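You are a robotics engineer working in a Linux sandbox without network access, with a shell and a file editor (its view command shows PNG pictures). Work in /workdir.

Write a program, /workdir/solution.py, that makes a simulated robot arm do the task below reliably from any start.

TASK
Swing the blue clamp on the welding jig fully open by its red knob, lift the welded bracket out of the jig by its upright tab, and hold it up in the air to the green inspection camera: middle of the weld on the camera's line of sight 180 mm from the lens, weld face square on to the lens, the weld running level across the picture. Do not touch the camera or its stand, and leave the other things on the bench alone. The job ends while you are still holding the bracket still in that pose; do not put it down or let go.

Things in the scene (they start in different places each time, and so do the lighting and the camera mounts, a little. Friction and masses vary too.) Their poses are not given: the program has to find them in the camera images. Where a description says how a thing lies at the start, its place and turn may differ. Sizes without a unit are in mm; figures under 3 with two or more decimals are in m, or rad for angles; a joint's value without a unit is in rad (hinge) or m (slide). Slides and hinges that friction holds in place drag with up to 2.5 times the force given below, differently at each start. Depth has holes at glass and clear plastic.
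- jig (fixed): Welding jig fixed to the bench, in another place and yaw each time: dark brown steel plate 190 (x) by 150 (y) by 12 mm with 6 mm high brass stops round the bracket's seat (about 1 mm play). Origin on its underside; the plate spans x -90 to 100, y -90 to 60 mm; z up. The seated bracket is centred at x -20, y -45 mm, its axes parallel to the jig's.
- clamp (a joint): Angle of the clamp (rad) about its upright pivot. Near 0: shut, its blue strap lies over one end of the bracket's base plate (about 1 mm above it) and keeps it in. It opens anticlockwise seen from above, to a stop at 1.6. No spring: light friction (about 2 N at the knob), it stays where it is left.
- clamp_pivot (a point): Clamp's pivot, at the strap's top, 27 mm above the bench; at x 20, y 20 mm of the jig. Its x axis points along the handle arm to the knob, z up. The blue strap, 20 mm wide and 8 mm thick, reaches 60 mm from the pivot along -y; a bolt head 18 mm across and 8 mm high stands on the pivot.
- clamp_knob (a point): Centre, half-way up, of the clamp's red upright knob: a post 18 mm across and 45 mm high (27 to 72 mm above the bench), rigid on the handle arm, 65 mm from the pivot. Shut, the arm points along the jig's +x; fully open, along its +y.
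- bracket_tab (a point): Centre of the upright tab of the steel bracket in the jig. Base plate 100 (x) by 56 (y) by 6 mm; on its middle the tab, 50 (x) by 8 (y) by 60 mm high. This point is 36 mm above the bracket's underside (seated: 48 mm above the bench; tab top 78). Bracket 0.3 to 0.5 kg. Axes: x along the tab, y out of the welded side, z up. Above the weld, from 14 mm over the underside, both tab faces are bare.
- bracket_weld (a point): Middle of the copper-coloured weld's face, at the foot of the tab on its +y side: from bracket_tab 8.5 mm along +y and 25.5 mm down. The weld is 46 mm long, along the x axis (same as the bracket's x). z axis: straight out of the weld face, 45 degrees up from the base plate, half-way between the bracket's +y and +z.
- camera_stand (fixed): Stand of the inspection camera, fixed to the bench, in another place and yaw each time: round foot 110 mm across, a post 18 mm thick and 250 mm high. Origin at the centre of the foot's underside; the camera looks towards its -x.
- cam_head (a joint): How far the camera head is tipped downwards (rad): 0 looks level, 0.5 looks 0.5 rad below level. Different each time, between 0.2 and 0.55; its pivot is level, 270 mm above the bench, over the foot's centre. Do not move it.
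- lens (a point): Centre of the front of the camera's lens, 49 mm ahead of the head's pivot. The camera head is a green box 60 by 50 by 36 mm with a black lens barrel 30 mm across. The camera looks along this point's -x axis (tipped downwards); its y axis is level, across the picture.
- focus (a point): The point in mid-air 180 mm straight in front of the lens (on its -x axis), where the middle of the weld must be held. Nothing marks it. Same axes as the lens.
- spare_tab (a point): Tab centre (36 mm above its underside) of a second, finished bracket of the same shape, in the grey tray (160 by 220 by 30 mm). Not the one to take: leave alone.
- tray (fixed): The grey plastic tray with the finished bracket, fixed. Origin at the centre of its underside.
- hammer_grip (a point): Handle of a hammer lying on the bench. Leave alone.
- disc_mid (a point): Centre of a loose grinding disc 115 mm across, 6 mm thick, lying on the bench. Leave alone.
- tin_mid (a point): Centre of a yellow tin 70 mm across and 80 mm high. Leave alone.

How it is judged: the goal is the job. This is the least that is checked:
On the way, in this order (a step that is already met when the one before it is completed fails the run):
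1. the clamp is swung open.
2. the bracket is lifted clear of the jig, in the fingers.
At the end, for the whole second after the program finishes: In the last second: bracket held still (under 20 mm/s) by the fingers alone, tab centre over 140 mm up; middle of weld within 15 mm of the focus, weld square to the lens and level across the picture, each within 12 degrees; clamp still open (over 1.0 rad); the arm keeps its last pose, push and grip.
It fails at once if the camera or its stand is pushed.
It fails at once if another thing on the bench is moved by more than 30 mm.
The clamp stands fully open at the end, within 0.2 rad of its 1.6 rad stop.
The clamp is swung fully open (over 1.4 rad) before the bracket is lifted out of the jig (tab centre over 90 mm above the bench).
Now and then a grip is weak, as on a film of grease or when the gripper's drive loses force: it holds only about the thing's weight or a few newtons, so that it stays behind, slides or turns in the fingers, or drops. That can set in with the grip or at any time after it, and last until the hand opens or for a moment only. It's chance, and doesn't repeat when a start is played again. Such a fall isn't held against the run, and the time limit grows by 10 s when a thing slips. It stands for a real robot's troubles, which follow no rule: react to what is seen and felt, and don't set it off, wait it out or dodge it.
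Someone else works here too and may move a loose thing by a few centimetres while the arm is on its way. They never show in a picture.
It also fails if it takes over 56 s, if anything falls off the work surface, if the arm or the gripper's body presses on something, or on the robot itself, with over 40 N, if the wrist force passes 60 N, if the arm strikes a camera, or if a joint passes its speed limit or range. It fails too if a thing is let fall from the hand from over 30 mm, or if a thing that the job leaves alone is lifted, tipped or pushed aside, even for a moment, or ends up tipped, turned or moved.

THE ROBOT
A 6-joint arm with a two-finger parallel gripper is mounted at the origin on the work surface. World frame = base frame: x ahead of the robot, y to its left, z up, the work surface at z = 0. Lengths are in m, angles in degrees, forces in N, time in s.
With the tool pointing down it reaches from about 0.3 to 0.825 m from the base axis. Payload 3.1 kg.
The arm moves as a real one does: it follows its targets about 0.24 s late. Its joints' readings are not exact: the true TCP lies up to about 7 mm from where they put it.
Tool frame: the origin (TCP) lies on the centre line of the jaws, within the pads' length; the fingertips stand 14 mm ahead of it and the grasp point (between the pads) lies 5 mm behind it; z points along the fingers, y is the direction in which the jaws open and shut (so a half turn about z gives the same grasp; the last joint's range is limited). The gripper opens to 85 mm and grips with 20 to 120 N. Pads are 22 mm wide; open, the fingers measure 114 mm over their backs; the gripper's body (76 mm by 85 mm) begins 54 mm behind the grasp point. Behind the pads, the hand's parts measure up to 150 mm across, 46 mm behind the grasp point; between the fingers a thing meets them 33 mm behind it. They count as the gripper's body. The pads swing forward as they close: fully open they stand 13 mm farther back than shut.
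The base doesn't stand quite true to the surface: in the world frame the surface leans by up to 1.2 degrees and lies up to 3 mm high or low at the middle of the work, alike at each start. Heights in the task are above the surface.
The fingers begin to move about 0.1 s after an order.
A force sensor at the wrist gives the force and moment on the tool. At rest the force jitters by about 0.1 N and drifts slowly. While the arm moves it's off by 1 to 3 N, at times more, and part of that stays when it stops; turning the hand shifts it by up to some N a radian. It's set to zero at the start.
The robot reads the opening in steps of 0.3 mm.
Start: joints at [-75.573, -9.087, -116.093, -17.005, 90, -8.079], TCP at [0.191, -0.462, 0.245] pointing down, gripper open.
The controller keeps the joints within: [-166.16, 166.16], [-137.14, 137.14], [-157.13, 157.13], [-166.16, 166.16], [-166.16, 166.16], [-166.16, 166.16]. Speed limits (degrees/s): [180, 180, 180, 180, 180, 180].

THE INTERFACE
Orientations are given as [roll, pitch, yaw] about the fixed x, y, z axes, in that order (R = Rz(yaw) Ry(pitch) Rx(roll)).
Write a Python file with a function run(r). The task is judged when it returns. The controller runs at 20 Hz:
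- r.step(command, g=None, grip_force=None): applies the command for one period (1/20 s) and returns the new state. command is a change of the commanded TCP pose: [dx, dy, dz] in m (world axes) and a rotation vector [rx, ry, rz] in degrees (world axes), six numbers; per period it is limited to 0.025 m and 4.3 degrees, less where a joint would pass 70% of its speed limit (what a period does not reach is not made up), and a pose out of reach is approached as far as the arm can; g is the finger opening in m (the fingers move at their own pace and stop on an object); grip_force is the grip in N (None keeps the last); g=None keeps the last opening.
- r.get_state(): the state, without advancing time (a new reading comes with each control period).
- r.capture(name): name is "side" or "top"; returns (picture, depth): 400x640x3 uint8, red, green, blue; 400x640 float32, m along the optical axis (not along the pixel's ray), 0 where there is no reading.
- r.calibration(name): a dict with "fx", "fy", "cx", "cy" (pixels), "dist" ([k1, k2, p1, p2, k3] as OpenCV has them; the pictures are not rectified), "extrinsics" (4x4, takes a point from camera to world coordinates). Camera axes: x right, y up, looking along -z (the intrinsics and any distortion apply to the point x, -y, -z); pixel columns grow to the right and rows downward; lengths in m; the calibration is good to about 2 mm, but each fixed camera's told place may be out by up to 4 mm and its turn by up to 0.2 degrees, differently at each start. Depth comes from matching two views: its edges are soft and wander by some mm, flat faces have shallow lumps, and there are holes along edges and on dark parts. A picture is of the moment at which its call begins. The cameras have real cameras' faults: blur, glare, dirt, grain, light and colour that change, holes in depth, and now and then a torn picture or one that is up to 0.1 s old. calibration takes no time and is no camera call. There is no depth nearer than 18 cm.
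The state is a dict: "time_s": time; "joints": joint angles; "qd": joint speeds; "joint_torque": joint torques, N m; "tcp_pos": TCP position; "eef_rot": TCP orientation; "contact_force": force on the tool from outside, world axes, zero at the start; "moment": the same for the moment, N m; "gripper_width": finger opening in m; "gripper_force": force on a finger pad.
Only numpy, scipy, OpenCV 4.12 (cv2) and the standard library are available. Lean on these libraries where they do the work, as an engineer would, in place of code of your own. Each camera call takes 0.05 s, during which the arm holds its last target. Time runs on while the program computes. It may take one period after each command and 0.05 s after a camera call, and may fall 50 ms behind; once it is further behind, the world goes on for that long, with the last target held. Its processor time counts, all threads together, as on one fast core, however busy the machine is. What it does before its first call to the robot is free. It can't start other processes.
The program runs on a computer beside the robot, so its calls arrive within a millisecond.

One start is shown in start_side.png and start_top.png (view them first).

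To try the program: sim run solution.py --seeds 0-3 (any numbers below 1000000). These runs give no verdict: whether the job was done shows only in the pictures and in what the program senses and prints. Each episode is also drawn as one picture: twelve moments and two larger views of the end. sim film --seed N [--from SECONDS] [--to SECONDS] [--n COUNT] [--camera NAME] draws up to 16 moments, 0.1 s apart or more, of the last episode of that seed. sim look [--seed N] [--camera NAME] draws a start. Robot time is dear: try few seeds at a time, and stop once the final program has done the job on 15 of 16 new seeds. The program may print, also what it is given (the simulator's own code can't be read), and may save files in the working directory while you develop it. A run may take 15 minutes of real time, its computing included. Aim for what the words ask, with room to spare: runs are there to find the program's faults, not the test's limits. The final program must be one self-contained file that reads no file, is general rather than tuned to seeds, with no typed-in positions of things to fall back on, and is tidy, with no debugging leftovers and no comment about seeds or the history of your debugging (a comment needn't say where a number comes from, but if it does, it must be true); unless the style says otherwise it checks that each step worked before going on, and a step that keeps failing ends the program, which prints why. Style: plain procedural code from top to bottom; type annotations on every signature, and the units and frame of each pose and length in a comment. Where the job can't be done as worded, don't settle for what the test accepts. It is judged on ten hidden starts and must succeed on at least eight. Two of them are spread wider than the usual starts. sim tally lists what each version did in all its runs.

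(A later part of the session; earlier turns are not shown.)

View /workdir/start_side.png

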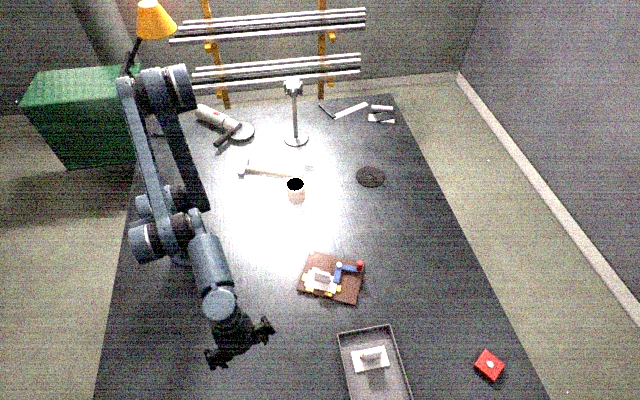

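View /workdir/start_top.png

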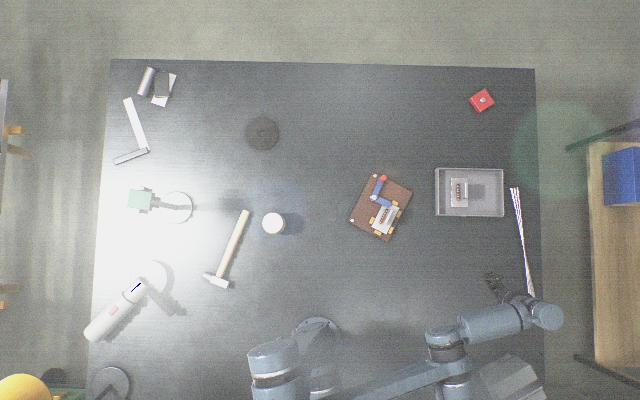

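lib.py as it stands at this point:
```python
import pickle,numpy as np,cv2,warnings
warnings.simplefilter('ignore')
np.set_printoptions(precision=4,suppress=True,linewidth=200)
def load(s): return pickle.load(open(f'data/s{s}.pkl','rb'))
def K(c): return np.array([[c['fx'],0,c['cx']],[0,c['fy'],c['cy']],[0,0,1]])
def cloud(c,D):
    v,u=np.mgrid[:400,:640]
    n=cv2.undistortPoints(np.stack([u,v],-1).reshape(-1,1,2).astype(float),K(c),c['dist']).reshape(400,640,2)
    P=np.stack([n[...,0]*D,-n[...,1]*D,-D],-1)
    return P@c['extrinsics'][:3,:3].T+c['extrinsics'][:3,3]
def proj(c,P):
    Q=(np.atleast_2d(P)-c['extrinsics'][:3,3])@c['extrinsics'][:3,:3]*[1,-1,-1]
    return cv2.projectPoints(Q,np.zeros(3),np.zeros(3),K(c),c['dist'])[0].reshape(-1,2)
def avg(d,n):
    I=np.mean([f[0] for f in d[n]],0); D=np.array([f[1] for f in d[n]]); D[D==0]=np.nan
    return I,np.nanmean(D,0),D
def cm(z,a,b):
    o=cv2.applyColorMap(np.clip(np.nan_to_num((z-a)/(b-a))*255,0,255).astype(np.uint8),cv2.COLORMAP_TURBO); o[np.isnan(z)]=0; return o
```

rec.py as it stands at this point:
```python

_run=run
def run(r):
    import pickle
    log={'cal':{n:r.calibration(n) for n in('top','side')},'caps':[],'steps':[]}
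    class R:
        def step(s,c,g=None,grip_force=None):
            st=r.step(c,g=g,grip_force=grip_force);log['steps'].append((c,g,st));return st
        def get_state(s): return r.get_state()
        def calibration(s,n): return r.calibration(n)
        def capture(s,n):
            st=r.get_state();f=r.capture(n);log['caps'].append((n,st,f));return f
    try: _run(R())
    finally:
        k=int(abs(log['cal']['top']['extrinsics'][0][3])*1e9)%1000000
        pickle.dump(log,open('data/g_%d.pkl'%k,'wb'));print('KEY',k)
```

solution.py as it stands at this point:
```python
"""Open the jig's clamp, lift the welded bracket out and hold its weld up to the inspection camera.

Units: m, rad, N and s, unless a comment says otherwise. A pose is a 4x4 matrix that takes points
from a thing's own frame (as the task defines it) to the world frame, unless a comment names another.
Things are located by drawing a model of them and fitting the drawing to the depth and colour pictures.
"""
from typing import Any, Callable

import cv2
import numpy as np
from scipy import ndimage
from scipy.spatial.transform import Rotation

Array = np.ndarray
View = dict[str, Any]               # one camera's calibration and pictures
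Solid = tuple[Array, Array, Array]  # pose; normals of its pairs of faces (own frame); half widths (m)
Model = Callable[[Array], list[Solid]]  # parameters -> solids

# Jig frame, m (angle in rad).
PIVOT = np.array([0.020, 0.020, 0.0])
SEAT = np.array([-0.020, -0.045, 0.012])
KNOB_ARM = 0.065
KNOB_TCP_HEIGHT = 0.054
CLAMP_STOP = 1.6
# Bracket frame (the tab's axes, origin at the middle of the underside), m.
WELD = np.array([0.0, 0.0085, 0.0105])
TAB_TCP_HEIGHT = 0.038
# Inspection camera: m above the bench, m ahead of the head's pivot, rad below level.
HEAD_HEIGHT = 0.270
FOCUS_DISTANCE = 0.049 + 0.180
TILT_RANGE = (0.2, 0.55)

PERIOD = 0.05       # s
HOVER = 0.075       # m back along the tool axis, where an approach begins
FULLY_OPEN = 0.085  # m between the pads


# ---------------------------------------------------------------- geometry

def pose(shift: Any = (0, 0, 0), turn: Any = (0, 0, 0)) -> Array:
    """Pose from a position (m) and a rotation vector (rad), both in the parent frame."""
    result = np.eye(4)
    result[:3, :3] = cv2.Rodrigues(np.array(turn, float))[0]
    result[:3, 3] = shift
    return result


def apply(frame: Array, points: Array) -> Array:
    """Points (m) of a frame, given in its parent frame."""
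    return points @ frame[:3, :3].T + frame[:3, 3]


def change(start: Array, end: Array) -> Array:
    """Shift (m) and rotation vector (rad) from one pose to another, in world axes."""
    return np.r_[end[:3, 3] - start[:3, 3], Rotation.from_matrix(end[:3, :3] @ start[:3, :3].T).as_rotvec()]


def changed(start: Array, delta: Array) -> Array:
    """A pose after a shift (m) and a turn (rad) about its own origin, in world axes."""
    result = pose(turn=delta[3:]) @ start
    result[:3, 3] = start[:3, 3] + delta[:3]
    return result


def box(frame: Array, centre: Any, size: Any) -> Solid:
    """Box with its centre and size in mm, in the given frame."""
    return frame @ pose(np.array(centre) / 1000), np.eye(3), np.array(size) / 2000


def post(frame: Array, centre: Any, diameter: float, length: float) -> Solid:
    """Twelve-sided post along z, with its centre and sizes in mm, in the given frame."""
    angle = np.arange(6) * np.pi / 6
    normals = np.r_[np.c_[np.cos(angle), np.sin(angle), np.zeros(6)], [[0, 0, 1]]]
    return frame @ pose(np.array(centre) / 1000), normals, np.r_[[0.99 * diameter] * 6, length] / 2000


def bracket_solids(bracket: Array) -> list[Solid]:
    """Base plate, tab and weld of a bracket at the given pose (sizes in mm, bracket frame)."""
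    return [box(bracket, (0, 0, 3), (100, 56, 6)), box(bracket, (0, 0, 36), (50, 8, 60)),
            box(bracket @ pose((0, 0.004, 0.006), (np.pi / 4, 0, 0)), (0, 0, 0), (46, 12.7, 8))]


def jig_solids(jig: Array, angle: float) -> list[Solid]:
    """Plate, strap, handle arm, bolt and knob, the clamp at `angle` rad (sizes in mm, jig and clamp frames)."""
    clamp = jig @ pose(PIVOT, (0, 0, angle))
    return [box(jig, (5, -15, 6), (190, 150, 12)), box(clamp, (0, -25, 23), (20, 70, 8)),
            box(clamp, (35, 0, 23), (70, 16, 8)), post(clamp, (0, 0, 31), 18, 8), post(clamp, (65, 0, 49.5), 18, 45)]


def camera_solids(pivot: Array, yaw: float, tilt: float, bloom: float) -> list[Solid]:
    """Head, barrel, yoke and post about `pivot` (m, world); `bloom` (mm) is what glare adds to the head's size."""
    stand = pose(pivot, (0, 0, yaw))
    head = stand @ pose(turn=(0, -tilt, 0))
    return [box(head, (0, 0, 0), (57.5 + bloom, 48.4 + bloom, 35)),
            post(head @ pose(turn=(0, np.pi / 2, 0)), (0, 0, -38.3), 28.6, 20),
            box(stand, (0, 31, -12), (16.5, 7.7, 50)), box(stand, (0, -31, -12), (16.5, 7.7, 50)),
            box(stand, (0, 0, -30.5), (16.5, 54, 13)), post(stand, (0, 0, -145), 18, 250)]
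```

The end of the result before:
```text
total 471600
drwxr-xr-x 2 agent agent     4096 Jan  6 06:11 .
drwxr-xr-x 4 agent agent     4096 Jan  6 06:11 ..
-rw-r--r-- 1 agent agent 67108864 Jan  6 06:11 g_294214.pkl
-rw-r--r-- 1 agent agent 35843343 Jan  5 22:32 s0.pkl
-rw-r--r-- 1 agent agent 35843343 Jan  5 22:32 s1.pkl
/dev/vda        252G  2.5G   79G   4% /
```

```bash
cd /workdir; cp solution.py part1.py; cat > part2.py <<'E'


def hand_solids(tool: Array) -> list[Solid]:
    """Generous outline of the shut hand (sizes in mm, tool frame)."""
    return [box(tool, (0, 0, -8), (30, 46, 48)), box(tool, (0, 0, -45), (46, 90, 40)),
            box(tool, (0, 0, -155), (84, 130, 200))]


# ---------------------------------------------------------------- pictures

def pixel_rays(view: View, columns: Array, rows: Array) -> Array:
    """Rays through pixels in the camera frame, each 1 m long along the optical axis."""
    pixels = np.stack([columns, rows], -1).reshape(-1, 1, 2).astype(np.float32)
    x, y = cv2.undistortPoints(pixels, view["matrix"], view["dist"])[:, 0].T
    return np.stack([x, -y, -np.ones_like(x)], -1).reshape(*rows.shape, 3)


def open_view(r: Any, name: str) -> View:
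    """A fixed camera's calibration; its "pose" takes camera points (m) to the world."""
    c = r.calibration(name)
    view = {"name": name, "pose": np.array(c["extrinsics"]), "dist": np.array(c["dist"]),
            "matrix": np.array([[c["fx"], 0, c["cx"]], [0, c["fy"], c["cy"]], [0, 0, 1]])}
    view["rays"] = pixel_rays(view, *np.meshgrid(np.arange(640), np.arange(400)))
    return view


def look(r: Any, views: list[View], counts: tuple[int, int]) -> None:
    """Give each view a new picture and depth (m, NaN in holes), averaged over so many frames."""
    for view, count in zip(views, counts):
        pictures, total, seen = [], np.zeros((400, 640), np.float32), np.zeros((400, 640), np.float32)
        for _ in range(count):
            picture, depth = r.capture(view["name"])
            pictures.append((sum(cv2.mean(picture)), picture))
            total += depth
            seen += depth > 0
        darker = sorted(pictures, key=lambda item: item[0])[:(count + 1) // 2]  # these are clipped least
        view["picture"] = np.mean([picture for _, picture in darker], axis=0, dtype=np.float32)
        view["depth"] = np.where(2 * seen > count, total / np.maximum(seen, 1), np.nan)


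def cloud(view: View) -> Array:
    """The point seen in each pixel (m, world; NaN in holes)."""
    return apply(view["pose"], view["rays"] * view["depth"][..., None])


def window(view: View, centre: Array, radius: float, samples: int) -> View:
    """The part of a view within `radius` m of `centre` (m, world), with samples x samples fine rays a pixel."""
    local = apply(np.linalg.inv(view["pose"]), centre) * (1, -1, -1)
    pixel = cv2.projectPoints(local[None], np.zeros(3), np.zeros(3), view["matrix"], view["dist"])[0].ravel()
    size = 2 * round(radius * view["matrix"][0, 0] / local[2])
    left, top = np.clip(np.round(pixel - size / 2), 0, (640 - size, 400 - size)).astype(int)
    part = {**view, **{key: view[key][top:top + size, left:left + size] for key in ("picture", "depth", "rays")}}
    j, i = np.mgrid[:size * samples, :size * samples]
    columns = left - 0.5 + (i + (j % samples + 0.5) / samples) / samples  # a skewed grid resolves level edges
    rows = top - 0.5 + (j + 1 - (i % samples + 0.5) / samples) / samples
    part["fine"] = (view["pose"][:3, :3] @ pixel_rays(view, columns, rows).reshape(-1, 3).T).astype(np.float32)
    part["owner"] = (j // samples * size + i // samples).ravel()
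    part["size"], part["samples"] = size, samples
    return part


# ---------------------------------------------------------------- fitting models to pictures

def cast(origin: Array, rays: Array, solids: list[Solid]) -> tuple[Array, Array]:
    """For 3xN rays from `origin` (m, world): the depth (m, inf on a miss) and number (0 on a miss) of the face hit."""
    depth = np.full(rays.shape[1], np.inf, np.float32)
    face = np.zeros(rays.shape[1], int)
    lengths = (rays * rays).sum(0)
    first = 1
    for frame, normals, half in solids:
        offset = (frame[:3, 3] - origin).astype(np.float32)
        near = np.flatnonzero(offset @ offset - (offset @ rays) ** 2 / lengths < half[-3:] @ half[-3:])
        world = (normals @ frame[:3, :3].T).astype(np.float32)
        rate = 1 / (world @ rays.take(near, axis=1) + np.float32(1e-12))
        middle, reach = (world @ offset)[:, None] * rate, half.astype(np.float32)[:, None] * abs(rate)
        entries = middle - reach
        entry = entries.max(0)
        hit = entry < np.minimum((middle + reach).min(0), depth[near])
        depth[near[hit]] = entry[hit]
        face[near[hit]] = first + entries[:, hit].argmax(0)
        first += len(half)
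    return depth, face


def draw_depth(part: View, solids: list[Solid], bench: Array) -> Array:
    """Depth (m) that a window would show of solids above the bench, with a real camera's soft edges."""
    origin, side = part["pose"][:3, 3], part["size"] * part["samples"]
    floor = (bench[:3, 3] - origin) @ bench[:3, 2] / (bench[:3, 2] @ part["fine"])
    depth = np.minimum(cast(origin, part["fine"], solids)[0], floor).reshape(side, side)
    return cv2.GaussianBlur(cv2.resize(depth, part["depth"].shape, interpolation=cv2.INTER_AREA), (5, 5), 0.8)


def draw_faces(part: View, solids: list[Solid], blur: float) -> Array:
    """Share of each pixel (rows) that the background and each face cover (columns); `blur` is in pixels."""
    face = cast(part["pose"][:3, 3], part["fine"], solids)[1]
    size, faces = part["size"], 1 + sum(len(half) for _, _, half in solids)
    count = np.bincount(part["owner"] * faces + face, minlength=size * size * faces).astype(np.float32)
    return cv2.GaussianBlur(count.reshape(size, size, faces), (5, 5), blur).reshape(-1, faces) / part["samples"] ** 2


def contrast(image: Array) -> Array:
    """Range of the values round each pixel."""
    return cv2.morphologyEx(image, cv2.MORPH_GRADIENT, np.ones((3, 3)))


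def depth_misfits(part: View, trials: list[list[Solid]], bench: Array, hidden: Array) -> Array:
    """Depth errors, in standard deviations, of each trial (rows); the first trial sets the robust weights."""
    drawn = np.array([draw_depth(part, solids, bench) for solids in trials])
    usable = np.isfinite(part["depth"]) & ~hidden
    edges = cv2.GaussianBlur(contrast(drawn[0]), (3, 3), 0.6)
    errors = ((part["depth"] - drawn) / np.hypot(0.003, 0.25 * edges))[:, usable]
    return errors / np.sqrt(1 + errors[0] ** 2 / 4)


def colour_misfits(part: View, trials: list[list[Solid]], blur: float, margin: float) -> Array:
    """Colour errors, in standard deviations, of each trial (rows), each face in the colour that suits it best.

    The background is continued inwards from `margin` pixels outside the first trial's outline.
    """
    picture = part["picture"].astype(float)
    picture = (picture - picture.mean((0, 1))) / max(np.ptp(picture), 10)
    shares = [draw_faces(part, solids, blur) for solids in trials]
    outside = ndimage.distance_transform_edt(shares[0][:, 0].reshape(picture.shape[:2]) > 0.6) > margin
    inside = ~outside.ravel()
    powers = np.dstack([np.ones(outside.shape), picture, picture ** 2]) * outside[..., None]
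    sums = ndimage.gaussian_filter(powers, (0.8, 1.2, 0), truncate=8)[~outside]
    background, square = np.split(sums[:, 1:] / (sums[:, :1] + 1e-30), 2, axis=1)
    clutter = np.maximum(square - background ** 2, 0).mean(1) * shares[0][inside, 0] ** 2
    noise = np.sqrt(0.015 ** 2 + 0.08 ** 2 * (contrast(picture)[~outside] ** 2).mean(1) + 2 * clutter)[:, None]
    weight, rows = 1 / noise, []
    for index, share in enumerate(shares[:1] * 2 + shares):
        faces = share[inside, 1:] * weight
        wanted = (picture[~outside] - share[inside, :1] * background) * weight
        colours = np.linalg.solve(faces.T @ faces + 4 * np.eye(faces.shape[1]), faces.T @ wanted)
        error = wanted - faces @ colours
        if index < 2:  # two passes settle the robust weights
            weight = 1 / np.sqrt(noise ** 2 + ((error / weight) ** 2).mean(1, keepdims=True) / 4)
        else:
            rows.append(error.ravel() / np.sqrt(3))
    return np.array(rows)


def fit(misfits: Callable[[Array], Array], start: Any, prior: Any, spread: Any, steps: Any, rounds: int) -> Array:
    """Gauss-Newton fit of parameters believed within `spread` of `prior`.

    Drawings are not smooth, so slopes are taken over whole `steps`; `misfits` weighs all trials of a round alike.
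    """
    values, steps, stiffness = np.array(start, float), np.array(steps), np.diag(1 / np.square(spread))
    for _ in range(rounds):
        errors = misfits(np.vstack([values, values + np.diag(steps), values - np.diag(steps)]))
        ahead, behind = np.split(errors[1:], 2)
        slopes = (ahead - behind) / (2 * steps[:, None])
        update = np.linalg.solve(slopes @ slopes.T + stiffness, slopes @ errors[0] + stiffness @ (values - prior))
        values -= 1.3 * update
        if np.all(abs(update) < 0.03 * steps):
            break
    return values


# ---------------------------------------------------------------- finding things

def level_views(views: list[View]) -> Array:
    """Pose of the bench top; each camera's pose is corrected so that it sees the bench there."""
    planes = []
    for view in views:
        points = cloud(view)[::3, ::3].reshape(-1, 3) - WORK_MIDDLE
        points = points[np.all(abs(points) < (*WORK_HALF, 0.03), axis=1)]
        terms, plane = np.c_[points[:, :2], np.ones(len(points))], np.zeros(3)
        for band in (0.03, 0.01, 0.006, 0.004, 0.004):  # m
            flat = abs(points[:, 2] - terms @ plane) < band
            plane = np.linalg.lstsq(terms[flat], points[flat, 2], rcond=None)[0]
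        planes.append(plane)
    slope_x, slope_y, _ = np.mean(planes, axis=0)
    bench = pose(WORK_MIDDLE, (slope_y, -slope_x, 0))
    for view, (slope_x, slope_y, height) in zip(views, planes):
        seen = pose(WORK_MIDDLE + (0, 0, height), (slope_y, -slope_x, 0))
        view["pose"] = bench @ np.linalg.inv(seen) @ view["pose"]
    return bench


def height_map(view: View, bench: Array) -> Array:
    """Heights (m above the bench) of the low things, in cells of CELL m over the work area (bench frame)."""
    points = apply(np.linalg.inv(bench), cloud(view).reshape(-1, 3))
    points = points[np.all(abs(points - (0, 0, 0.06)) < (*WORK_HALF, 0.075), axis=1)]
    heights = np.full(np.ceil(2 * WORK_HALF / CELL).astype(int), -1.0)
    np.maximum.at(heights, tuple(((points[:, :2] + WORK_HALF) / CELL).astype(int).T), points[:, 2])
    unseen = heights == -1
    lowest_near = ndimage.minimum_filter(np.where(unseen, 1, heights), 3)
    return np.where(unseen, np.where(lowest_near < 1, lowest_near, 0), heights).astype(np.float32)


def search(heights: Array, solids: list[Solid], radius: float, allowed: Array) -> tuple[float, Array]:
    """Best correlation of the solids (within `radius` m of their origin) with a height map, and its bench-frame pose."""
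    half = round(radius / CELL)
    x, y = np.mgrid[-half:half + 1, -half:half + 1] * CELL
    eye = 3.0  # m above the solids
    rays = np.array([x.ravel() / eye, y.ravel() / eye, -np.ones(x.size)], np.float32)
    soft = cv2.copyMakeBorder(cv2.GaussianBlur(heights, (0, 0), 1.0), half, half, half, half, cv2.BORDER_CONSTANT)
    left, top, width, height = cv2.boundingRect(allowed.astype(np.uint8))
    soft = soft[top:top + height + 2 * half, left:left + width + 2 * half]
    mask = allowed[top:top + height, left:left + width].astype(np.uint8)
    best = (-1.0, np.eye(4))
    for yaw in np.radians(np.arange(-180, 180, 10)):
        turned = [(pose(turn=(0, 0, yaw)) @ frame, normals, widths) for frame, normals, widths in solids]
        shape = np.maximum(eye - cast(np.array([0, 0, eye]), rays, turned)[0], 0).reshape(x.shape)
        scores = cv2.matchTemplate(soft, cv2.GaussianBlur(shape, (0, 0), 1.0), cv2.TM_CCOEFF_NORMED)
        _, score, _, (column, row) = cv2.minMaxLoc(scores, mask)
        if score > best[0]:
            best = (score, pose((*((np.array([top + row, left + column]) + 0.5) * CELL - WORK_HALF), 0), (0, 0, yaw)))
    return best


def loaded_jig(jig: Array, angle: float) -> list[Solid]:
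    """The jig with its clamp at `angle` rad and the bracket seated."""
    return jig_solids(jig, angle) + bracket_solids(jig @ pose(SEAT))


def fit_jig(view: View, bench: Array, guess: Array, angle: float) -> Array:
    """The jig's x, y (m) and yaw (rad) in the frame of `guess`, and the clamp's angle (rad), from one view."""
    part = window(view, apply(guess, np.array([0.005, -0.005, 0.02])), 0.13, 2)
    arm = cloud(part)[..., 2] > 0.1
    start = (0, 0, 0, angle)
    return fit(lambda trials: depth_misfits(part, [loaded_jig(guess @ pose((x, y, 0), (0, 0, yaw)), clamp)
                                                   for x, y, yaw, clamp in trials], bench, arm),
               start, start, (0.02, 0.02, 0.2, 0.5), (0.002, 0.002, 0.03, 0.05), 8)


def find_jig(views: list[View], bench: Array) -> tuple[Array, float] | None:
    """The jig's pose and the clamp's angle (rad); the cameras' poses are shifted to agree on it."""
    heights = height_map(views[0], bench)
    score, found = search(heights, loaded_jig(np.eye(4), 0.0), 0.11, np.ones(heights.shape, bool))
    guess = bench @ found
    fits = np.array([fit_jig(view, bench, guess, 0.0) for view in views])
    if score < 0.6 or np.any(abs(fits[0] - fits[1]) > (0.02, 0.02, 0.1, 0.25)):
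        return None
    x, y, yaw, angle = np.average(fits, axis=0, weights=(0.6, 0.4))
    for view, own in zip(views, fits):
        view["pose"] = pose(guess[:3, :2] @ ((x, y) - own[:2])) @ view["pose"]
    return guess @ pose((x, y, 0), (0, 0, yaw)), angle


def clamp_angle(views: list[View], bench: Array, jig: Array) -> float:
    """The clamp's angle (rad) that best explains the depth of both views."""
    angles = np.arange(-0.1, CLAMP_STOP + 0.15, 0.025)
    cost = np.zeros(len(angles))
    for view in views:
        part = window(view, apply(jig, PIVOT + (0.02, 0.01, 0.03)), 0.09, 1)
        usable = cloud(part)[..., 2] < 0.1
        drawn = np.array([draw_depth(part, loaded_jig(jig, angle), bench) for angle in angles])
        cost += np.log1p(((part["depth"] - drawn)[:, usable] / 0.008) ** 2).sum(1)
    return float(angles[cost.argmin()])


def tilt_from_depth(view: View, pivot: Array, yaw: float, tilt: float) -> float:
    """The head's tilt (rad), refined from the slope of its top and barrel; `pivot` is in m, world."""
    points = cloud(window(view, pivot, 0.07, 1))
    for _ in range(3):
        head = pose(pivot, (0, 0, yaw)) @ pose(turn=(0, -tilt, 0))
        x, y, z = np.moveaxis(apply(np.linalg.inv(head), points), -1, 0)  # m, head frame
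        top = (abs(x) < 0.025) & (abs(y) < 0.021) & (abs(z - 0.018) < 0.015)
        barrel = (abs(x + 0.0395) < 0.0055) & (abs(y) < 0.006)
        if top.sum() < 30:
            break
        z = z - np.median(z[top])
        usable = (top | barrel) & (ndimage.distance_transform_edt(abs(z) < 0.012) > 2.1)
        if usable.sum() < 20:
            break
        apart = cdist(np.argwhere(usable), np.argwhere(usable))  # pixels
        lumps = np.exp(-(apart / 6.5) ** 2) + 0.3 * np.exp(-apart / 2.5) + 0.8 * np.eye(len(apart))
        terms = np.c_[x[usable], np.ones(len(apart))]
        weighted = np.linalg.solve(lumps, terms).T
        tilt += np.linalg.solve(weighted @ terms, weighted @ (z + 0.0037 * barrel)[usable])[0]
    return tilt


def rough_head(view: View, bench: Array) -> tuple[Array, float, float] | None:
    """Pivot (m, world), yaw and tilt (rad) of the only small, free-standing thing at the head's height."""
    points = cloud(view)
    local = apply(np.linalg.inv(bench), points)
    labels, _ = ndimage.label((local[..., 2] > HEAD_HEIGHT - 0.02) & np.all(abs(local[..., :2]) < WORK_HALF, axis=-1))
    for index, region in enumerate(ndimage.find_objects(labels), 1):
        top = points[region][ndimage.binary_erosion(ndimage.binary_fill_holes(labels[region] == index), iterations=3)]
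        top = top[np.isfinite(top[:, 2])]
        if 80 < len(top) < 700 and abs(top[:, 2].mean() - HEAD_HEIGHT - 0.015) < 0.02 and np.ptp(top, axis=0).max() < 0.1:
            middle = top.mean(0)
            slope = np.linalg.lstsq((top - middle)[:, :2], (top - middle)[:, 2], rcond=None)[0]
            yaw, tilt = np.arctan2(slope[1], slope[0]), np.arctan(np.hypot(*slope))
            pivot = apply(pose(middle, (0, 0, yaw)) @ pose(turn=(0, -tilt, 0)), np.array([0.003, 0, -0.018]))
            return pivot, yaw, tilt
    return None


def fit_head(view: View, pivot: Array, yaw: float, tilt: float) -> tuple[Array, float, float]:
    """The head's pivot (m, world), yaw and tilt (rad), refined from one colour picture."""
    part = window(view, pivot - (0, 0, 0.005), 0.064, 3)
    across = view["pose"][:3, :2]
    values = prior = (0, 0, yaw, tilt, 0)  # shift across the picture (m), yaw, tilt (rad), bloom (mm)
    for blur, margin, tilt_spread, bloom_spread, rounds in ((0.8, 2.5, 1e-4, 1e-3, 8), (0.45, 1.5, 0.2, 0.6, 10)):
        values = fit(lambda trials: colour_misfits(part, [camera_solids(pivot + across @ v[:2], *v[2:])
                                                          for v in trials], blur, margin),
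                     values, prior, (0.02, 0.02, 0.2, tilt_spread, bloom_spread), (0.001, 0.001, 0.03, 0.04, 1.4), rounds)
    return pivot + across @ values[:2], values[2], values[3]


def find_head(views: list[View], bench: Array) -> Array | None:
    """Pose of the inspection camera's head: origin on its pivot, axes as the lens's."""
    top, side = views
    rough = rough_head(top, bench)
    if rough is None:
        return None
    pivot, yaw, tilt = fit_head(top, *rough[:2], tilt_from_depth(top, *rough))
    sight = pivot - top["pose"][:3, 3]
    pivot = pivot + sight * (HEAD_HEIGHT - (pivot - bench[:3, 3]) @ bench[:3, 2]) / (sight @ bench[:3, 2])
    tilt = 0.3 * tilt + 0.7 * tilt_from_depth(top, pivot, yaw, tilt)
    return pose(pivot, (0, 0, yaw)) @ pose(turn=(0, -np.clip(tilt, *TILT_RANGE), 0))


def find_held(views: list[View], bench: Array, tool: Array, guess: Array) -> Array:
    """Pose of the bracket in the fingers, where it can slide and turn only in the plane of the pads."""
    parts = [window(view, apply(guess, np.array([0, 0, 0.01])), 0.085, 2) for view in views]
    hidden = [draw_faces(part, hand_solids(tool), 0.5)[:, 0].reshape(part["depth"].shape) < 0.9 for part in parts]
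    x, y, z, turn = fit(lambda trials: np.hstack([depth_misfits(part, [bracket_solids(guess @ pose(v[:3], (0, v[3], 0)))
                                                                       for v in trials], bench, mask) * trust
                                                  for part, mask, trust in zip(parts, hidden, (1.0, 0.4))]),
                        np.zeros(4), np.zeros(4), (0.01, 0.0005, 0.01, 0.2), (0.002, 0.002, 0.002, 0.04), 12)
    return guess @ pose((x, y, z), (0, turn, 0))


# ---------------------------------------------------------------- moving

def tool_pose(state: dict) -> Array:
    """The TCP's pose as the joints report it."""
    return pose(state["tcp_pos"], Rotation.from_euler("xyz", state["eef_rot"], degrees=True).as_rotvec())


def command(r: Any, aim: Array, target: Array) -> dict:
    """Spend one period shifting the commanded TCP pose `aim` (updated in place) to `target`."""
    delta = change(aim, target)
    aim[:] = target
    return r.step(np.r_[delta[:3], np.degrees(delta[3:])])


def wait(r: Any, seconds: float, opening: float | None = None, force: float | None = None) -> Array:
    """Hold still, ordering a finger opening (m) and grip (N) if given; returns the final wrist force (N, world)."""
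    states = [r.step(np.zeros(6), g=opening, grip_force=force) for _ in range(round(seconds / PERIOD))]
    return np.mean([state["contact_force"] for state in states[-3:]], axis=0)


def eased(seconds: float) -> Array:
    """Fractions of a smooth move, one a period, whose peak speed would cover it in `seconds`."""
    return (1 - np.cos(np.linspace(0, np.pi, int(max(seconds, 0.15) * np.pi / 2 / PERIOD) + 2)[1:])) / 2


def move(r: Any, aim: Array, target: Array, speed: float) -> bool:
    """Move the TCP straight to `target` at up to `speed` m/s; on meeting something, back off and return False."""
    start, delta = aim.copy(), change(aim, target)
    state = r.get_state()
    rest, trail = state["contact_force"], [tool_pose(state)] * 3
    fractions = eased(max(np.linalg.norm(delta[:3]) / speed, np.linalg.norm(delta[3:]) / TURN_SPEED))
    for fraction in np.r_[fractions, np.ones(6)]:
        state = command(r, aim, changed(start, delta * fraction))
        if np.linalg.norm(state["contact_force"] - rest) > BUMP_FORCE:
            stuck = aim.copy()
            for back in (0.6, 1, 1, 1, 1, 1, 1, 1):
                command(r, aim, changed(stuck, change(stuck, trail[-3]) * back))
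            return False
        trail.append(tool_pose(state))
    return True


def travel(r: Any, aim: Array, target: Array, speed: float) -> None:
    """A move (m/s) through free space, which has to arrive."""
    if not move(r, aim, target, speed):
        raise JobFailed("the hand met something on its way")
    if np.linalg.norm(r.get_state()["tcp_pos"] - target[:3, 3]) > 0.02:
        raise JobFailed("the arm cannot reach its target")


# ---------------------------------------------------------------- the job

def survey(r: Any, views: list[View]) -> tuple[Array, Array, float, Array]:
    """Poses of the bench and the jig, the clamp's angle (rad) and the pose of the inspection camera's head."""
    for _ in range(TRIES):
        look(r, views, (20, 12))
        bench = level_views(views)
        jig = find_jig(views, bench)
        head = find_head(views, bench)
        if jig is not None and head is not None:
            return bench, *jig, head
    raise JobFailed(f"the {'jig' if jig is None else 'inspection camera'} was not found in the pictures")


def knob_grasp(jig: Array, angle: float, spin: float, lift: float = 0.0) -> Array:
    """TCP pose at the knob, `lift` m higher, jaws along its path; the clamp's `angle` and the hand's `spin` in rad."""
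    return jig @ pose(PIVOT, (0, 0, angle)) @ pose((KNOB_ARM, 0, KNOB_TCP_HEIGHT + lift), (0, 0, spin)) @ DOWN


def swing(r: Any, aim: Array, jig: Array, start: float, spin: float) -> None:
    """Lead the knob from `start` (rad) along its arc, the last part slowly, until the stop is felt."""
    slow_from = max(start, CLAMP_STOP - 0.12)
    quick = start + (slow_from - start) * eased((slow_from - start) / 1.0)
    rest, drag = r.get_state()["contact_force"], []
    for angle in np.r_[quick, np.arange(slow_from, CLAMP_STOP + 0.25, 0.006)]:
        state = command(r, aim, knob_grasp(jig, angle, spin))
        drag.append(state["gripper_force"])
        at_stop = angle > slow_from and drag[-1] > max(np.median(drag[-20:]) + 1.5, 3.5)
        if at_stop or np.linalg.norm(state["contact_force"] - rest) > BUMP_FORCE:
            command(r, aim, knob_grasp(jig, angle - 0.06, spin))
            return


def open_clamp(r: Any, aim: Array, views: list[View], bench: Array, jig: Array, angle: float) -> None:
    """Swing the clamp from `angle` (rad) to its stop, the knob caged loosely between the pads."""
    bearing, yaw = np.arctan2(jig[1, 3], jig[0, 3]), np.arctan2(jig[1, 0], jig[0, 0])
    spin = 0.0 if np.cos(yaw + CLAMP_STOP / 2 - bearing) > -0.2 else np.pi  # keeps the last joint in its range
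    for _ in range(TRIES):
        wait(r, PERIOD, 0.05, 20)
        travel(r, aim, knob_grasp(jig, angle, spin, HOVER), 0.4)
        if move(r, aim, knob_grasp(jig, angle, spin), 0.12):
            wait(r, 0.35, 0.023)
            swing(r, aim, jig, angle, spin)
            wait(r, 0.35, 0.05)
        travel(r, aim, pose((0, 0, 0.09)) @ aim, 0.25)
        look(r, views, (2, 2))
        angle = clamp_angle(views, bench, jig)
        print(f"clamp seen at {angle:.2f} rad")
        if angle > CLAMP_STOP - 0.11:
            return
    raise JobFailed("the clamp does not swing fully open")


def run(r: Any) -> None:
    views = [open_view(r, "top"), open_view(r, "side")]
    aim = tool_pose(r.get_state())
    bench, jig, angle, head = survey(r, views)
    print('survey', r.step(np.zeros(6))['time_s'], jig[:3, 3], np.degrees(np.arctan2(jig[1, 0], jig[0, 0])), angle, head[:3,3], Rotation.from_matrix(head[:3,:3]).as_euler('xyz',degrees=True))
    open_clamp(r, aim, views, bench, jig, angle)
    bracket = jig @ pose(SEAT)
    grasp = pose((0, 0, TAB_TCP_HEIGHT)) @ DOWN
    travel(r, aim, bracket @ pose((0, 0, HOVER)) @ grasp, 0.3)
    travel(r, aim, bracket @ grasp, 0.12)
    empty = wait(r, 0.15)
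    print('grip', wait(r, 0.55, 0, 20) - empty, wait(r, 0.25, 0, 120) - empty, change(aim, tool_pose(r.get_state()))[:3] * 1e3)
    travel(r, aim, bracket @ pose((0, 0, 0.015)) @ grasp, 0.06)
    print('weight', wait(r, 0.15) - empty, r.get_state()['gripper_width'], r.get_state()['gripper_force'])
    travel(r, aim, bracket @ pose((0, 0, 0.12)) @ grasp, 0.2)
    print('weight', wait(r, 0.15) - empty, r.get_state()['gripper_width'], r.get_state()['gripper_force'])
    goal = head @ pose((-FOCUS_DISTANCE, 0, 0), (0, 0, -np.pi / 2)) @ pose(turn=(-np.pi / 4, 0, 0)) @ pose(-WELD)
    travel(r, aim, goal @ grasp, 0.3)
    print('weight', wait(r, 0.3) - empty, r.get_state()['gripper_width'], r.get_state()['gripper_force'])
    for _ in range(2):
        look(r, views, (6, 4))
        tool = tool_pose(r.get_state())
        guess = tool @ np.linalg.inv(grasp)
        held = find_held(views, bench, tool, guess)
        print('held', r.get_state()['time_s'], change(np.eye(4), np.linalg.inv(guess) @ held) * 1e3)
E
python3 - <<'E'
s=open('part1.py').read()
s=s.replace("from scipy.spatial.transform","from scipy.spatial.distance import cdist\nfrom scipy.spatial.transform")
s=s.replace("Model = Callable[[Array], list[Solid]]  # parameters -> solids\n","")
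s=s.replace("FULLY_OPEN = 0.085  # m between the pads\n",'''TURN_SPEED = 1.3    # rad/s
BUMP_FORCE = 18.0   # N
TRIES = 3
DOWN = np.diag([1.0, -1.0, -1.0, 1.0])  # turns a frame with z up into a tool frame pointing down

# The area searched: its middle (m, world), half its extent in x and y (m), and its grid (m).
WORK_MIDDLE = np.array([0.5, 0.0, 0.0])
WORK_HALF = np.array([0.36, 0.68])
CELL = 0.004


class JobFailed(Exception):
    """A step keeps failing; the message says why."""
''')
open('part1.py','w').write(s)
E
cat > rec.py <<'E'

_run=run;_look=look;LOG={'looks':[],'steps':[]}
def look(r,views,counts):
    _look(r,views,counts);LOG['looks'].append((r.get_state(),[{k:v[k] for k in v if k!='rays'} for v in views]))
def run(r):
    import pickle
    np.set_printoptions(precision=3,suppress=True,linewidth=200)
    LOG['cal']={n:r.calibration(n) for n in('top','side')}
    class R:
        def step(s,c,g=None,grip_force=None):
            st=r.step(c,g=g,grip_force=grip_force);LOG['steps'].append((c,g,st));return st
        def get_state(s): return r.get_state()
        def calibration(s,n): return r.calibration(n)
        def capture(s,n): return r.capture(n)
    try: _run(R())
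    finally:
        k=int(abs(LOG['cal']['top']['extrinsics'][0][3])*1e9)%1000000
        L=LOG['looks'];LOG['looks']=L if len(L)<=14 else L[:10]+L[-4:]
        for i,(_,vs) in enumerate(LOG['looks']):
            for v in vs:
                if i: v['picture']=v['picture'].astype(np.uint8)
        pickle.dump(LOG,open('data/g_%d.pkl'%k,'wb'));print('KEY',k)
E
cat > go.sh <<'E'
#!/bin/bash
# usage: go.sh seeds [extra file]
cat solution.py $2 rec.py > dev.py; sim run dev.py --seeds $1 > out.txt; cat out.txt >> all_out.txt; grep -v -e KEY -e printed: out.txt | sed 's/peaks (.*limit)//'
python3 - <<'P'
import re,os
for b in re.split(r'\n(?=seed \d+:)',open('out.txt').read()):
    m=re.search(r'seed (\d+):.*?KEY (\d+)',b,re.S)
    if m: os.rename(f'data/g_{m[2]}.pkl',f'data/r{m[1]}.pkl')
P
E
chmod +x go.sh; cat part1.py part2.py > solution.py
cat > off.py <<'E'
import solution as S,time
from lib import *
class Fake:
    def __init__(s,k): s.d=load(k);s.i={'top':0,'side':0}
    def calibration(s,n): return s.d['cal'][n]
    def capture(s,n): s.i[n]+=1;return s.d[n][s.i[n]%len(s.d[n])]
if __name__=='__main__':
  for k in range(14):
    r=Fake(k);t=[time.time()];V=[S.open_view(r,n) for n in('top','side')];S.look(r,V,(8,8));b=S.level_views(V);t+=[time.time()]
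    h=S.height_map(V[0],b);sc,f=S.search(h,S.loaded_jig(np.eye(4),0),.11,np.ones(h.shape,bool));t+=[time.time()]
    F=[S.fit_jig(v,b,b@f,0) for v in V];t+=[time.time()];H=S.find_head(V,b);t+=[time.time()]
    print(k,round(sc,2),f[:2,3],F[0],F[0]-F[1],S.Rotation.from_matrix(H[:3,:3]).as_euler('xyz',degrees=True)[1:].round(1),np.diff(t).round(2))
E
export OMP_NUM_THREADS=1 OPENBLAS_NUM_THREADS=1; python3 off.py
```

```text
0 0.96 [ 0.03 -0.21] [ 0.001  -0.0004 -0.0557  0.0183] [ 0.0021  0.007  -0.0185  0.0433] [-28.1  73.4] [0.09 0.1  0.11 0.33]
1 0.96 [0.038 0.022] [ 0.0004  0.0012 -0.0745  0.1119] [ 0.0005  0.0096  0.0218 -0.0031] [-17.8  91.5] [0.08 0.09 0.12 0.37]
2 0.93 [ 0.038 -0.078] [-0.0034 -0.0026  0.0582  0.0585] [ 0.0002 -0.0051 -0.0086 -0.0142] [-18.8  78.1] [0.07 0.08 0.14 0.26]
3 0.96 [ 0.082 -0.246] [-0.0015  0.0015 -0.0365  0.0763] [-0.0023 -0.0023  0.0044  0.0122] [-20.4  91.2] [0.07 0.08 0.09 0.34]
4 0.94 [ 0.058 -0.194] [ 0.0001 -0.0018  0.0322  0.0933] [-0.0001 -0.0021  0.0017 -0.0084] [-19.3  88.8] [0.07 0.08 0.12 0.26]
5 0.94 [-0.038 -0.146] [-0.0015  0.0015 -0.0952  0.0924] [ 0.0001  0.0011 -0.0087 -0.0344] [-17.3  80.8] [0.07 0.08 0.12 0.28]
6 0.96 [-0.034 -0.182] [-0.0011 -0.0003 -0.0554  0.1151] [-0.0034 -0.0035  0.0032  0.0095] [-11.5 102.6] [0.07 0.08 0.11 0.32]
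7 0.95 [-0.03  -0.214] [-0.0044 -0.0009 -0.0626  0.0672] [0.0016 0.0005 0.0107 0.0174] [-14.6  82.5] [0.07 0.07 0.19 0.37]
8 0.96 [-0.042 -0.178] [ 0.0011  0.0002 -0.0247  0.011 ] [ 0.001   0.005   0.0085 -0.0266] [-14.2  82.5] [0.07 0.09 0.1  0.24]
9 0.95 [ 0.042 -0.09 ] [-0.0018 -0.0023 -0.0166  0.1113] [ 0.0077 -0.0028  0.0136  0.0221] [-11.5  75.7] [0.07 0.08 0.13 0.28]
10 0.94 [-0.01  -0.206] [-0.003   0.0005  0.0288  0.0714] [ 0.0057 -0.007   0.0002  0.0195] [-27.   83.9] [0.06 0.07 0.14 0.35]
11 0.95 [-0.078 -0.242] [-0.0022  0.0025 -0.0374  0.0062] [-0.0054  0.0008 -0.0057 -0.0259] [-26.7  91.7] [0.06 0.07 0.08 0.28]
12 0.94 [ 0.034 -0.018] [-0.0025 -0.0007 -0.0678  0.0231] [ 0.0054  0.0016 -0.004   0.0318] [-11.9  91.1] [0.07 0.08 0.13 0.34]
13 0.93 [ 0.054 -0.042] [-0.0025 -0.0004 -0.0892  0.0336] [ 0.0061  0.0005  0.008  -0.0083] [-12.7 101.1] [0.07 0.08 0.18 0.25]
```

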